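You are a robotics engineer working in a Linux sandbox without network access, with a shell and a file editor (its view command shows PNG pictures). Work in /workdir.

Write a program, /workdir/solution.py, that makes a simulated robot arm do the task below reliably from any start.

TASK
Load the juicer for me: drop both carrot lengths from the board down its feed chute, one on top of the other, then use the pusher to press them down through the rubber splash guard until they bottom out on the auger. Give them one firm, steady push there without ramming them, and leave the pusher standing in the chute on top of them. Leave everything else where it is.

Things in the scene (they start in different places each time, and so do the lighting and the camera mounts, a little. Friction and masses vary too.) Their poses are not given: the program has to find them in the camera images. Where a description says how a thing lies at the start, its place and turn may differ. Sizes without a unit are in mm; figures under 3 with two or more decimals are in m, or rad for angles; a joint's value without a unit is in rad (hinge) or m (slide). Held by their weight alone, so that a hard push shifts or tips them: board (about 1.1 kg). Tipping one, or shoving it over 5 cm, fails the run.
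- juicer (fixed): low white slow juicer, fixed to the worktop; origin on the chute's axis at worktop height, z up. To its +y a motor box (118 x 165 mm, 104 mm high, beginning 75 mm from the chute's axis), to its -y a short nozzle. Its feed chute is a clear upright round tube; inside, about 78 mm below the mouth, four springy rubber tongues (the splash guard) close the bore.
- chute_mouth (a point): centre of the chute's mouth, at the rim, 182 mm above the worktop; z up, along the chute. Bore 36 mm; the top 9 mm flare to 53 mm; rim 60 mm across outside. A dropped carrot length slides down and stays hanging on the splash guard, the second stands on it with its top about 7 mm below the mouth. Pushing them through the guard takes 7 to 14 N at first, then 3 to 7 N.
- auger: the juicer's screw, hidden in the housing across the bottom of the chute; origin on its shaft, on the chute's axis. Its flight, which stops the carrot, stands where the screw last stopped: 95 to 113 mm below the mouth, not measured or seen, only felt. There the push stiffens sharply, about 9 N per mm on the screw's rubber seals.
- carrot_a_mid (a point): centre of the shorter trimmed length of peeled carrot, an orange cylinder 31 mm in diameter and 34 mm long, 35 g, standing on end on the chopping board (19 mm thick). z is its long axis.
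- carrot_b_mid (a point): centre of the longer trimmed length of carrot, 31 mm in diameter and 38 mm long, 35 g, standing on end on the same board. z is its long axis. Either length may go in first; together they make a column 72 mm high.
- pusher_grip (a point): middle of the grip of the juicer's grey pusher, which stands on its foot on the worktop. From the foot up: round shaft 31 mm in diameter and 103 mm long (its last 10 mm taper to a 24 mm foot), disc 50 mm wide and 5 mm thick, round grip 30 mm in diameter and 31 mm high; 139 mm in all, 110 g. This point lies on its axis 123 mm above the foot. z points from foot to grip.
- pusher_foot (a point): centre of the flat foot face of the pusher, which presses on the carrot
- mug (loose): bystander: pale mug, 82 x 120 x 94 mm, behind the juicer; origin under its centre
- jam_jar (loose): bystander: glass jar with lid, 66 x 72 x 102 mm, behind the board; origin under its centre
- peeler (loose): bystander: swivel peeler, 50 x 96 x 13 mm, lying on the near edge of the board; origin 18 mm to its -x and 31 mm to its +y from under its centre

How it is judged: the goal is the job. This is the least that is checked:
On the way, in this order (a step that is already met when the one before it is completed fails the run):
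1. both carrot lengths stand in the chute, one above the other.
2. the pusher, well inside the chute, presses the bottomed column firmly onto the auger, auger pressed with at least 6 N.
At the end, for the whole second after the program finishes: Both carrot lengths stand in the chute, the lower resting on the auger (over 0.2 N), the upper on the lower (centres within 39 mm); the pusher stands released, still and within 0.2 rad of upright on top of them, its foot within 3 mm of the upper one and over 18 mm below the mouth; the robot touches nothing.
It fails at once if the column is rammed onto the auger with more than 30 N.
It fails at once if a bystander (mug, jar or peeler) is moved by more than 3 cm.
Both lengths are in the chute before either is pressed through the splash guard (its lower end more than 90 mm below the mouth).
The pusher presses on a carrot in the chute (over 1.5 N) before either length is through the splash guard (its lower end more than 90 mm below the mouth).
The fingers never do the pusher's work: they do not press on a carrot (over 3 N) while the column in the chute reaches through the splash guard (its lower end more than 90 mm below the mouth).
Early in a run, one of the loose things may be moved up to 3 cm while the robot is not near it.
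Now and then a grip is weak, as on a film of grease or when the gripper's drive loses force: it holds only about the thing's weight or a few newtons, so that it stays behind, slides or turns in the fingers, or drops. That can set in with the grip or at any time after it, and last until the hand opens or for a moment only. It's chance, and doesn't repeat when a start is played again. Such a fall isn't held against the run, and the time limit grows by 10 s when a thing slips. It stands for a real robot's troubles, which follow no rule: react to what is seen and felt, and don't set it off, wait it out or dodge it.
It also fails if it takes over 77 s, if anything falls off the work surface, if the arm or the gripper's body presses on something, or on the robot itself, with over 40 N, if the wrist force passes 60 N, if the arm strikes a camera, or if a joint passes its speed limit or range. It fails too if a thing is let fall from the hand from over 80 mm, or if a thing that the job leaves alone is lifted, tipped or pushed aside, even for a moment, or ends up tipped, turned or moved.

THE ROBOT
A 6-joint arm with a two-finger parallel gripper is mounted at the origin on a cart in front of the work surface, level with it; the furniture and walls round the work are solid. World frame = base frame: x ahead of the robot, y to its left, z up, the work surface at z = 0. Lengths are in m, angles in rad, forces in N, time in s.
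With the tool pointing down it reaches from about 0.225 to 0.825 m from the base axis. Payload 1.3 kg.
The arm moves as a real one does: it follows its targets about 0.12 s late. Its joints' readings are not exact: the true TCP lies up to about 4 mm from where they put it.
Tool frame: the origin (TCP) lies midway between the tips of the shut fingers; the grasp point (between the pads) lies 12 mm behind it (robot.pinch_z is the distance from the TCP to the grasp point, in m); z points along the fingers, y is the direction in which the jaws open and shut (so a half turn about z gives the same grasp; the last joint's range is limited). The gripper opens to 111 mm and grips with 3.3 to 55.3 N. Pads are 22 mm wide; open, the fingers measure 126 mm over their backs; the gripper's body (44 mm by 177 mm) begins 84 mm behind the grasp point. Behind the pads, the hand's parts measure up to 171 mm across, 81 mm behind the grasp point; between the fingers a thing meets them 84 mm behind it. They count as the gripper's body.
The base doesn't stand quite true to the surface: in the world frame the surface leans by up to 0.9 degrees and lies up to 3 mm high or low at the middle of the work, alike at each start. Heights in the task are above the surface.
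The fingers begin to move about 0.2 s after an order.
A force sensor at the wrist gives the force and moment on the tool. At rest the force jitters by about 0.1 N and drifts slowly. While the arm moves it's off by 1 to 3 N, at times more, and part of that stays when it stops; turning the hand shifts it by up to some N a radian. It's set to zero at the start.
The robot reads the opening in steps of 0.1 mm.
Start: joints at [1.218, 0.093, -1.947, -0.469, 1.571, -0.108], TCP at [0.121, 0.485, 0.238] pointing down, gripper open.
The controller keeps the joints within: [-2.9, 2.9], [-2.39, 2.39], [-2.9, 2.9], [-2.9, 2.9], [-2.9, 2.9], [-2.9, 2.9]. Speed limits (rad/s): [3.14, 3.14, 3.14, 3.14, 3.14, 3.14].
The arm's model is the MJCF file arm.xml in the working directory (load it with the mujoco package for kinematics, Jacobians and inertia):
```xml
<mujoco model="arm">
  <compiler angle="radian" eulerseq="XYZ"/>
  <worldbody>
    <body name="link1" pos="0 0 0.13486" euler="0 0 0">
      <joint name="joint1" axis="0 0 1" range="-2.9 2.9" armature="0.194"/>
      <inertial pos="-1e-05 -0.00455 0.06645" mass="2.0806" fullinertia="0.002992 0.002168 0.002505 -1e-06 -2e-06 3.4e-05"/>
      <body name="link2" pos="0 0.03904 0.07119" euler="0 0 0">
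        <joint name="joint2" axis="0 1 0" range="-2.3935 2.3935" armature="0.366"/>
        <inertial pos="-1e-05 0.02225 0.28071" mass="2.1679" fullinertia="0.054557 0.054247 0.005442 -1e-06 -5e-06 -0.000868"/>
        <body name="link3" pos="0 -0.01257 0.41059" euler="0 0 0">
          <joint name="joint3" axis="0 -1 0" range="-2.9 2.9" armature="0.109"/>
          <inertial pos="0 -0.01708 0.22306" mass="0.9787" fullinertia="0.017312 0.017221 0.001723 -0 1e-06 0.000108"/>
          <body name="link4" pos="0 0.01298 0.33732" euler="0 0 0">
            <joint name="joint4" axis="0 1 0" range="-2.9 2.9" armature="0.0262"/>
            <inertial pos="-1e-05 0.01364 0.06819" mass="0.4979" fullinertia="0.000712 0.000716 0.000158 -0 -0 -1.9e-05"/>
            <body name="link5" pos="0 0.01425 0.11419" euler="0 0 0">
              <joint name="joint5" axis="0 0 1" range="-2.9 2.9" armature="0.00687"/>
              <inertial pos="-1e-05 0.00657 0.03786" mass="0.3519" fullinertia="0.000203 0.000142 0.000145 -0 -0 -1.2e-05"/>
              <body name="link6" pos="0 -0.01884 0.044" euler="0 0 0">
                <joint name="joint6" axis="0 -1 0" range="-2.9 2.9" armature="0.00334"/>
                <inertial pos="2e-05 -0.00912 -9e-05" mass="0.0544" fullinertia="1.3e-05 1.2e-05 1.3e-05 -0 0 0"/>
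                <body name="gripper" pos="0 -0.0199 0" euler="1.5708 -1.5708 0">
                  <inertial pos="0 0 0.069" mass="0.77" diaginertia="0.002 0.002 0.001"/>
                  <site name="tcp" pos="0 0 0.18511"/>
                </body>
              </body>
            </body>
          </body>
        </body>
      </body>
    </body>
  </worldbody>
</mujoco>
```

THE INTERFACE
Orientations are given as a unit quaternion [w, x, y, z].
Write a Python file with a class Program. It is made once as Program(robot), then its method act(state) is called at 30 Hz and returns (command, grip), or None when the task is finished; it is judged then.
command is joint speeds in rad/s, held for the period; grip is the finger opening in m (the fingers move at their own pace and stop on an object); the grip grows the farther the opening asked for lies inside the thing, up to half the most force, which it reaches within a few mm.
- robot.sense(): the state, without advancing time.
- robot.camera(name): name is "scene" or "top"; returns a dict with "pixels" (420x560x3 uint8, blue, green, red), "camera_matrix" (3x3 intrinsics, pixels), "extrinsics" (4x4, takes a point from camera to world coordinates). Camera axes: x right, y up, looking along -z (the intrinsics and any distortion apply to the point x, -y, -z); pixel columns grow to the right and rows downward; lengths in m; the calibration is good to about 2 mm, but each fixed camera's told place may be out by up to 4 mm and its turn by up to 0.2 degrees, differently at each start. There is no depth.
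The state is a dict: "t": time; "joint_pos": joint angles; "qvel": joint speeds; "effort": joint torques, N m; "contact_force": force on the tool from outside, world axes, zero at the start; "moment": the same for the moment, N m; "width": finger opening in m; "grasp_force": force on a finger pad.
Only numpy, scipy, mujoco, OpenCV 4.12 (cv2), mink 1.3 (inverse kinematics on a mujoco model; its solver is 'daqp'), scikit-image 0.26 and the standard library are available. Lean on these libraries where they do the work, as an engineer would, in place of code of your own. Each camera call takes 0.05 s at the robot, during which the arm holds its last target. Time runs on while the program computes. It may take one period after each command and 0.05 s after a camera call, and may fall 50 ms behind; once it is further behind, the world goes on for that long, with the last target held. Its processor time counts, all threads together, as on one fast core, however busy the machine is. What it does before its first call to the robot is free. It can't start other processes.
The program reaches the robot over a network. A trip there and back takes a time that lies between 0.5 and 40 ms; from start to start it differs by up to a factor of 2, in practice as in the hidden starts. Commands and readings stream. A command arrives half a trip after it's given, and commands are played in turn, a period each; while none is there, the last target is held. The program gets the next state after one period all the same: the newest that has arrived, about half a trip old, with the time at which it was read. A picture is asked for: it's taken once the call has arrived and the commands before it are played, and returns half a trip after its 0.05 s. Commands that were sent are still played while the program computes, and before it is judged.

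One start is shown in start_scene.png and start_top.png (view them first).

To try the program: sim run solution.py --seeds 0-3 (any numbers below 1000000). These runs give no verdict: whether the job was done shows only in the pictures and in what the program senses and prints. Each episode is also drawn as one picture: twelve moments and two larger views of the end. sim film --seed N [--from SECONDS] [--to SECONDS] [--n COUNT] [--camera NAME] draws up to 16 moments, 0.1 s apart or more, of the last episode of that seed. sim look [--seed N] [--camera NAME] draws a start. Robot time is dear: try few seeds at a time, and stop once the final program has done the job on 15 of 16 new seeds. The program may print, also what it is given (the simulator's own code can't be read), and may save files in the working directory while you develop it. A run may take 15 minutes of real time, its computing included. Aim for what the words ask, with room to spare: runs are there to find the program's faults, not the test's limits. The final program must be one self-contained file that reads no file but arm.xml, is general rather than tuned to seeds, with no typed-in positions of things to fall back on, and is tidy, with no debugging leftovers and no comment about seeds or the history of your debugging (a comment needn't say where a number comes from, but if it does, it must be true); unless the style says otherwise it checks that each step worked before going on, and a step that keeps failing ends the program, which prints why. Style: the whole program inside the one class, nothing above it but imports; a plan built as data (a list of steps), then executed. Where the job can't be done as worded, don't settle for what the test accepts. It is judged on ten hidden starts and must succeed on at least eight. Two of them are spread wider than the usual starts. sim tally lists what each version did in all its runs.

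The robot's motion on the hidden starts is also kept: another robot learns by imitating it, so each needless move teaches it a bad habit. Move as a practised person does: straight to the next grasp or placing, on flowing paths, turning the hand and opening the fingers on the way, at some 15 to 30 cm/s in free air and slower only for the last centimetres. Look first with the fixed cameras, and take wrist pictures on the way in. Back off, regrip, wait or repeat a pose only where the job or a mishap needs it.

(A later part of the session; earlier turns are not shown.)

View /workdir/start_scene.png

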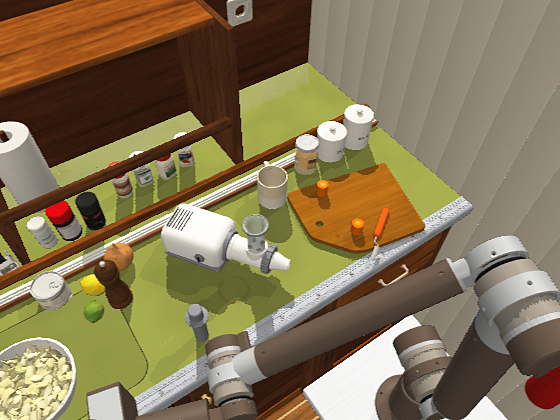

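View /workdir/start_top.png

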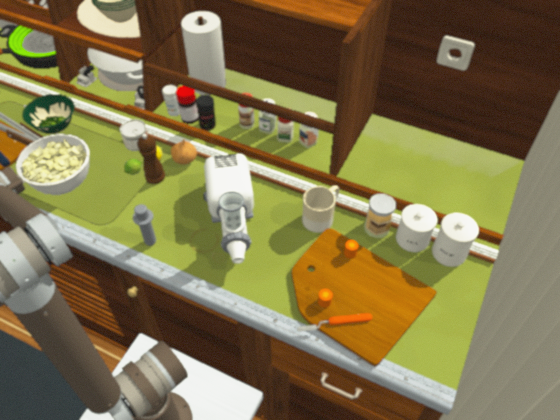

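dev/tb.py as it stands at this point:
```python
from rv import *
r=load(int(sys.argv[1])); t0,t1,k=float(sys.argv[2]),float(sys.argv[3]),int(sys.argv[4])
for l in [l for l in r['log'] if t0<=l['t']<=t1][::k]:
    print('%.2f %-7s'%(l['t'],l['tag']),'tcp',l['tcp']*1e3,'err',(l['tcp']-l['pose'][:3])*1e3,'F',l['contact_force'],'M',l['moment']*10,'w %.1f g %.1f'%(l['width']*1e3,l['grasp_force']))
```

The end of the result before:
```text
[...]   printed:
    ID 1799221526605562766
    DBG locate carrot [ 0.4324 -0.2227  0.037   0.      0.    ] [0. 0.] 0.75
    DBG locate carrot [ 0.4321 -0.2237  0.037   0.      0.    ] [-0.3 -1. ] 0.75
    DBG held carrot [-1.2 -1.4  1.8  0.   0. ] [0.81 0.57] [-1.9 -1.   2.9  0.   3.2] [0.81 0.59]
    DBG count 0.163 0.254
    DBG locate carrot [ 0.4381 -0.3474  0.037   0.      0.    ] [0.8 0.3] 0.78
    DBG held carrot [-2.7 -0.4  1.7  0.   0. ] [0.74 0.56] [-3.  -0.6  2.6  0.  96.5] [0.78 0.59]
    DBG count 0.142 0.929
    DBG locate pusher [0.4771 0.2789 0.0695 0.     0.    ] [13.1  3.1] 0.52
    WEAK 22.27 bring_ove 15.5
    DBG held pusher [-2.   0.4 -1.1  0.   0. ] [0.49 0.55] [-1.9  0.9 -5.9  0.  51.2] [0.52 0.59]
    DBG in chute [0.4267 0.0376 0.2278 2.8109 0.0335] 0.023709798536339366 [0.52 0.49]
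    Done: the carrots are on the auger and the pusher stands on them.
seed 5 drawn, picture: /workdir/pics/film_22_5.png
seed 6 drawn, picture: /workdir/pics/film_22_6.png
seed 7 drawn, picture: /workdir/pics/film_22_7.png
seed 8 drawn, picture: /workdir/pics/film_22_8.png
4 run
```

```bash
cd /workdir; python dev/rv.py 524855520878; cp pics/plot.png pics/plot6.png; python dev/tb.py 524855520878 19.3 22 2;  python dev/rv.py 526605562766 15 40; python dev/tb.py 526605562766 22 28.8 5
```

View /workdir/pics/plot6.png

View /workdir/pics/film_22_8.png

```text
19.32 bring_ove tcp [514.  216.8 114.3] err [ 0.4 -0.8 -0.4] F [ 1.  -2.   0.3] M [-0.6 -0.1  0.8] w 29.4 g 27.6
19.39 bring_ove tcp [514.1 216.7 114.3] err [ 0.5 -0.9 -2.8] F [ 0.9 -2.1  0.5] M [-0.6 -0.   0.7] w 29.4 g 27.6
19.46 bring_ove tcp [514.1 216.6 114.3] err [ 0.5 -1.  -7.5] F [ 1.2 -2.   0.5] M [-0.7  0.1  0.8] w 29.4 g 27.6
19.52 bring_ove tcp [514.  216.5 114.3] err [  0.4  -1.1 -14.8] F [ 1.2 -1.8  1.6] M [-0.4 -0.9  0.8] w 29.4 g 27.6
19.59 bring_ove tcp [511.8 215.8 114.3] err [ -1.7  -1.7 -24.7] F [ 2.  -1.5  0.8] M [ 0.4 -1.9  0.7] w 29.4 g 27.6
19.66 bring_ove tcp [508.7 213.6 115.9] err [ -4.9  -4.  -34.9] F [ 0.6 -1.1 -2.6] M [-0.8  0.2  0.7] w 29.4 g 27.7
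19.73 brake   tcp [509.6 212.7 124.6] err [ -4.   -4.9 -32.4] F [ 0.9 -1.8 -0.8] M [-1.   0.6  0.8] w 29.4 g 27.7
19.79 regrip  tcp [511.  212.5 135.8] err [ -2.6  -5.  -21.1] F [ 2.1 -3.  -2. ] M [-0.6 -0.4  0.7] w 29.4 g 27.7
19.86 regrip  tcp [512.6 212.4 145.5] err [ -0.9  -5.2 -10.6] F [ 2.5 -1.8 -1.3] M [-0.6 -0.7  0.7] w 29.4 g 27.6
19.93 regrip  tcp [513.1 212.4 149.9] err [-0.5 -5.2 -4.1] F [ 0.9 -1.6 -0.9] M [-0.6 -0.6  0.7] w 29.4 g 27.7
19.99 regrip  tcp [512.9 212.7 150.9] err [-0.7 -4.9  0.4] F [ 1.1 -1.9 -0.9] M [-0.6 -0.3  0.7] w 29.4 g 27.7
20.06 regrip  tcp [512.6 213.1 150.8] err [-0.9 -4.5  5.2] F [ 1.2 -1.6 -1.3] M [-0.6 -0.5  0.7] w 29.4 g 27.6
20.12 regrip  tcp [513.4 213.8 151.3] err [-0.2 -3.7 11.8] F [ 1.  -2.  -1.7] M [-0.8 -0.   0.7] w 29.4 g 27.6
20.19 regrip  tcp [516.9 215.9 153.4] err [ 3.3 -1.7 20.5] F [ 1.6 -1.8  0.9] M [-0.6 -0.8  0.7] w 29.4 g 27.6
20.26 regrip  tcp [517.8 217.2 150. ] err [ 4.2 -0.4 23.3] F [ 1.  -1.7  0. ] M [-0.5 -0.7  0.7] w 29.4 g 27.7
20.32 regrip  tcp [515.8 217.2 141.3] err [ 2.2 -0.4 19.8] F [ 0.1 -1.1 -2.2] M [-0.7 -0.   0.7] w 29.4 g 27.7
20.39 regrip  tcp [514.7 217.3 133.4] err [ 1.2 -0.3 15.7] F [ 0.4 -1.3 -1.5] M [-0.7 -0.1  0.7] w 29.4 g 27.7
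20.46 regrip  tcp [514.4 217.5 127. ] err [ 0.8 -0.  11.7] F [ 1.9 -1.2 -1.1] M [-0.6 -0.4  0.7] w 29.4 g 27.6
20.52 regrip  tcp [513.9 217.6 121.6] err [0.3 0.  7.4] F [ 0.8 -2.  -1.1] M [-0.7 -0.3  0.7] w 29.4 g 27.6
20.59 regrip  tcp [514.6 217.8 119.2] err [1.  0.2 5.2] F [ 0.7 -2.   0.6] M [-1.6  1.6  0.8] w 29.4 g 27.6
20.66 regrip  tcp [516.1 218.1 119.1] err [2.5 0.5 5.1] F [-0.5 -2.5  6.1] M [-3.1  4.3  0.7] w 29.4 g 27.7
20.73 regrip  tcp [516.7 218.2 119.1] err [3.1 0.6 5.1] F [-0.9 -2.9  8.2] M [-4.   5.7  0.6] w 29.4 g 27.7
20.79 regrip  tcp [516.9 218.2 119.2] err [3.3 0.6 5.2] F [-1.1 -3.   8.2] M [-4.3  6.2  0.6] w 29.4 g 27.7
20.86 regrip  tcp [516.9 218.2 119.2] err [3.3 0.6 5.2] F [-1.1 -3.1  8.3] M [-4.5  6.3  0.6] w 29.4 g 27.7
20.93 regrip  tcp [516.9 218.2 119.2] err [3.3 0.6 5.2] F [-1.3 -3.   8.3] M [-4.4  6.3  0.7] w 29.4 g 27.7
20.99 regrip  tcp [516.9 218.2 119.2] err [3.3 0.6 5.2] F [-1.  -3.   8.4] M [-4.4  6.3  0.6] w 29.4 g 27.7
21.06 regrip  tcp [516.1 218.8 117.9] err [2.5 1.2 3.9] F [ 1.2 -2.4  1. ] M [-0.5 -0.7  0.8] w 32.1 g 0.0
21.12 close   tcp [513.4 219.  114.5] err [-0.2  1.4  0.5] F [ 0.8 -2.1 -0.8] M [-0.8  0.1  0.9] w 38.9 g 0.0
21.19 close   tcp [513.8 219.1 114.8] err [0.2 1.6 0.8] F [ 1.4 -2.   0.3] M [-0.6 -0.5  0.8] w 41.3 g 0.0
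21.26 close   tcp [513.6 218.8 114.3] err [0.  1.2 0.3] F [ 1.  -1.4 -0.4] M [-0.7 -0.2  0.7] w 41.8 g 0.0
21.32 close   tcp [513.8 218.5 114.4] err [0.2 0.9 0.4] F [ 1.2 -1.8  0.2] M [-0.7 -0.3  0.8] w 41.7 g 0.0
21.39 close   tcp [513.8 218.4 114.3] err [0.2 0.8 0.3] F [ 1.4 -1.6  0.2] M [-0.6 -0.3  0.8] w 35.5 g 0.0
21.46 bring_ove tcp [513.9 217.9 114.2] err [0.3 0.3 0.2] F [ 1.2 -1.7  0.1] M [-0.7 -0.1  0.7] w 29.4 g 27.7
21.52 bring_ove tcp [513.8 217.9 114.2] err [ 0.2  0.3 -0.5] F [ 1.2 -1.7  0.2] M [-0.7 -0.5  0.7] w 29.4 g 27.6
21.59 bring_ove tcp [513.8 217.9 114.2] err [ 0.2  0.3 -2.9] F [ 1.2 -2.   0.3] M [-0.5 -0.7  0.7] w 29.4 g 27.6
21.66 bring_ove tcp [513.6 217.9 114.2] err [ 0.   0.3 -7.6] F [ 1.3 -1.7  1.1] M [-0.3 -1.2  0.7] w 29.4 g 27.6
21.73 bring_ove tcp [513.2 217.9 114.2] err [ -0.4   0.3 -14.9] F [ 1.9 -1.4  3.3] M [ 0.3 -2.9  0.7] w 29.4 g 27.6
21.79 bring_ove tcp [510.8 217.2 114.1] err [ -2.8  -0.4 -24.9] F [ 2.3 -1.4  1. ] M [-0.2 -1.9  0.7] w 29.4 g 27.6
21.86 bring_ove tcp [507.1 216.  115.5] err [ -6.5  -1.6 -35.3] F [ 0.3 -1.6 -2.4] M [-0.8  0.3  0.7] w 29.4 g 27.6
21.93 bring_ove tcp [507.5 216.  123.9] err [ -6.1  -1.6 -40.1] F [ 0.9 -0.3 -1.3] M [-0.6 -0.5  0.8] w 29.4 g 27.6
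21.99 bring_ove tcp [508.7 216.4 135.6] err [ -4.9  -1.  -41.7] F [ 1.2  0.  -1.7] M [-0.5 -0.8  0.7] w 29.4 g 27.6
22.01 bring_ove tcp [444.3 114.2 317.3] err [ 8.7 43.4 -1. ] F [ 0.   3.1 -0.9] M [-0.1 -0.  -0.3] w 29.4 g 27.6
22.18 bring_ove tcp [436.8  73.1 317.6] err [ 6.6 29.4 -0.8] F [-1.3  2.4 -1.6] M [-0.1  0.1 -0.4] w 29.4 g 27.6
22.34 bring_ove tcp [431.8  43.8 317.7] err [ 3.   7.  -0.7] F [-0.9  2.7 -1.4] M [ 0.   0.1 -0.4] w 29.7 g 8.3
22.51 feel_down tcp [429.6  35.8 317.9] err [ 0.8 -1.  -0.2] F [-0.5  3.1 -1.1] M [-0.2 -0.2 -0.4] w 29.4 g 27.6
22.80 feel_down tcp [428.7  37.2 317.9] err [-1.1  0.6  3. ] F [-0.6  2.5 -0.8] M [-0.  -0.2 -0.3] w 29.4 g 27.6
22.97 feel_down tcp [428.8  37.  315.9] err [-2.   0.6  7.5] F [-0.7  3.  -0.8] M [-0.1  0.  -0.3] w 29.4 g 27.6
23.13 feel_down tcp [429.7  36.8 310.3] err [-1.1  0.3  8.3] F [-0.7  2.5 -0.4] M [-0.1  0.1 -0.3] w 29.4 g 27.6
23.30 feel_down tcp [430.1  36.7 303. ] err [-0.6  0.3  3.8] F [-1.   2.8 -1.1] M [-0.1 -0.1 -0.3] w 29.4 g 27.6
23.47 push    tcp [430.5  36.7 299.6] err [-0.3  0.3  2.3] F [-0.8  2.9 -1. ] M [-0.  -0.1 -0.3] w 29.4 g 27.6
23.63 push    tcp [431.4  37.5 298.3] err [0.6 1.1 4.1] F [-1.3  2.6  0.9] M [ 0.   0.7 -0.3] w 29.4 g 27.7
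23.80 push    tcp [432.1  38.2 296.7] err [1.3 1.8 5.5] F [-0.6  3.4  4.2] M [ 1.5  1.6 -0.4] w 29.4 g 27.7
23.97 push    tcp [432.3  39.5 294.3] err [1.5 3.1 6. ] F [-1.8  3.2  6.8] M [ 1.6  2.8 -0.4] w 29.4 g 27.7
24.13 push    tcp [432.6  39.9 292.2] err [1.9 3.5 6.9] F [-1.6  2.6  7.5] M [ 0.7  3.  -0.4] w 29.4 g 27.7
24.30 push    tcp [432.4  39.6 289. ] err [1.7 3.2 6.7] F [-1.6  2.4  7.5] M [ 0.   3.3 -0.4] w 29.4 g 27.7
24.47 push    tcp [430.2  39.3 282. ] err [-0.5  2.9  2.7] F [-0.6  3.   2.4] M [ 0.   0.8 -0.3] w 29.4 g 27.7
24.63 push    tcp [430.6  38.7 279.4] err [-0.   2.3  3.1] F [-1.2  3.7  3.1] M [ 2.   1.6 -0.4] w 29.4 g 27.7
24.80 push    tcp [432.2  38.3 279. ] err [1.7 1.8 5.8] F [-2.2  3.8  7.8] M [ 3.3  3.6 -0.3] w 29.4 g 27.7
24.97 push    tcp [433.4  38.1 278.6] err [3.6 1.4 8.1] F [-2.8  3.8 11.7] M [ 3.3  6.5 -0.2] w 29.4 g 27.7
25.13 push    tcp [434.1  37.8 278.1] err [5.3 1.  9.4] F [-3.1  3.4 14.7] M [ 2.8  6.8 -0.3] w 29.4 g 27.7
25.30 push    tcp [434.6  37.8 277.9] err [ 7.   0.9 10.1] F [-3.1  3.7 17.1] M [ 2.5  6.8 -0.2] w 29.4 g 27.7
25.47 push    tcp [435.3  37.6 277.6] err [ 8.9  0.6 10.2] F [-3.3  4.  17.5] M [ 2.3  6.6 -0.3] w 29.4 g 27.7
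25.63 push    tcp [435.7  37.6 277.6] err [10.5  0.4 10.5] F [-3.1  3.6 18.5] M [ 2.4  6.4 -0.2] w 29.4 g 27.7
25.80 push    tcp [434.6  37.6 277.5] err [10.5  0.4 10.6] F [-2.5  3.4 18.1] M [ 2.3  4.6 -0.3] w 29.4 g 27.7
25.97 push    tcp [433.9  37.8 277.5] err [10.5  0.5 10.9] F [-2.4  3.8 18.1] M [ 2.6  3.5 -0.3] w 29.4 g 27.7
26.13 push    tcp [433.4  37.9 277.5] err [10.3  0.3  9.4] F [-2.2  4.  18.2] M [ 2.8  2.9 -0.3] w 29.4 g 27.7
26.30 push    tcp [432.4  37.9 277.6] err [9.5 0.1 5.2] F [-1.6  3.4 16.7] M [ 2.7  1.7 -0.3] w 29.4 g 27.7
26.47 push    tcp [429.9  38.  277.6] err [ 6.9 -0.1  1.1] F [-0.7  3.8 12.8] M [ 2.7 -0.9 -0.3] w 29.4 g 27.7
26.63 push    tcp [427.1  38.  277.8] err [ 4.  -0.6 -2.3] F [0.9 3.7 9.1] M [ 2.4 -5.1 -0.2] w 29.4 g 27.7
26.80 push    tcp [425.3  37.9 278.2] err [ 1.8 -1.1 -4.4] F [0.7 4.  6.1] M [ 1.7 -5.9 -0.3] w 29.4 g 27.7
26.97 push    tcp [424.5  37.7 278.5] err [ 0.5 -1.3 -5.7] F [0.7 3.2 3.9] M [ 1.5 -5.9 -0.4] w 29.4 g 27.7
27.13 push    tcp [423.   37.4 279. ] err [-2.  -1.6 -5.9] F [ 1.8  3.4 -0. ] M [ 0.2 -6.8 -0.5] w 29.4 g 27.6
27.30 stand_bac tcp [423.5  36.5 280.6] err [-1.7 -2.5 -4.2] F [ 1.5  3.3 -1.8] M [ 0.5 -5.3 -0.3] w 29.4 g 27.6
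27.47 stand_bac tcp [424.   36.5 282.8] err [-1.2 -2.6 -2. ] F [-1.   3.2 -0.1] M [-0.   0.2 -0.4] w 32.9 g 0.0
27.63 stand_bac tcp [424.5  37.9 284.2] err [-0.7 -1.1 -3.4] F [-1.1  2.9 -0.1] M [-0.  -0.  -0.3] w 57.0 g 0.0
27.80 stand_bac tcp [424.6  38.9 288. ] err [ -0.6  -0.2 -14.1] F [-0.5  3.7 -0.6] M [-0.1 -0.  -0.3] w 65.7 g 0.0
27.97 stand_bac tcp [424.9  39.1 302.9] err [ -0.3   0.1 -22.5] F [-1.3  2.6 -0.5] M [-0.1 -0.  -0.3] w 66.0 g 0.0
28.13 stand_bac tcp [425.4  39.2 325.7] err [  0.2   0.1 -15.5] F [-1.7  2.9  0.1] M [-0.1 -0.1 -0.3] w 66.0 g 0.0
28.30 stand_bac tcp [425.4  39.2 341.1] err [ 0.3  0.1 -3.7] F [-1.1  2.6  0.1] M [-0.1 -0.  -0.4] w 66.0 g 0.0
28.47 execute tcp [425.   39.3 344.4] err [-0.1  0.3 -0.4] F [-0.9  2.9 -0.1] M [-0.1 -0.1 -0.3] w 66.0 g 0.0
```

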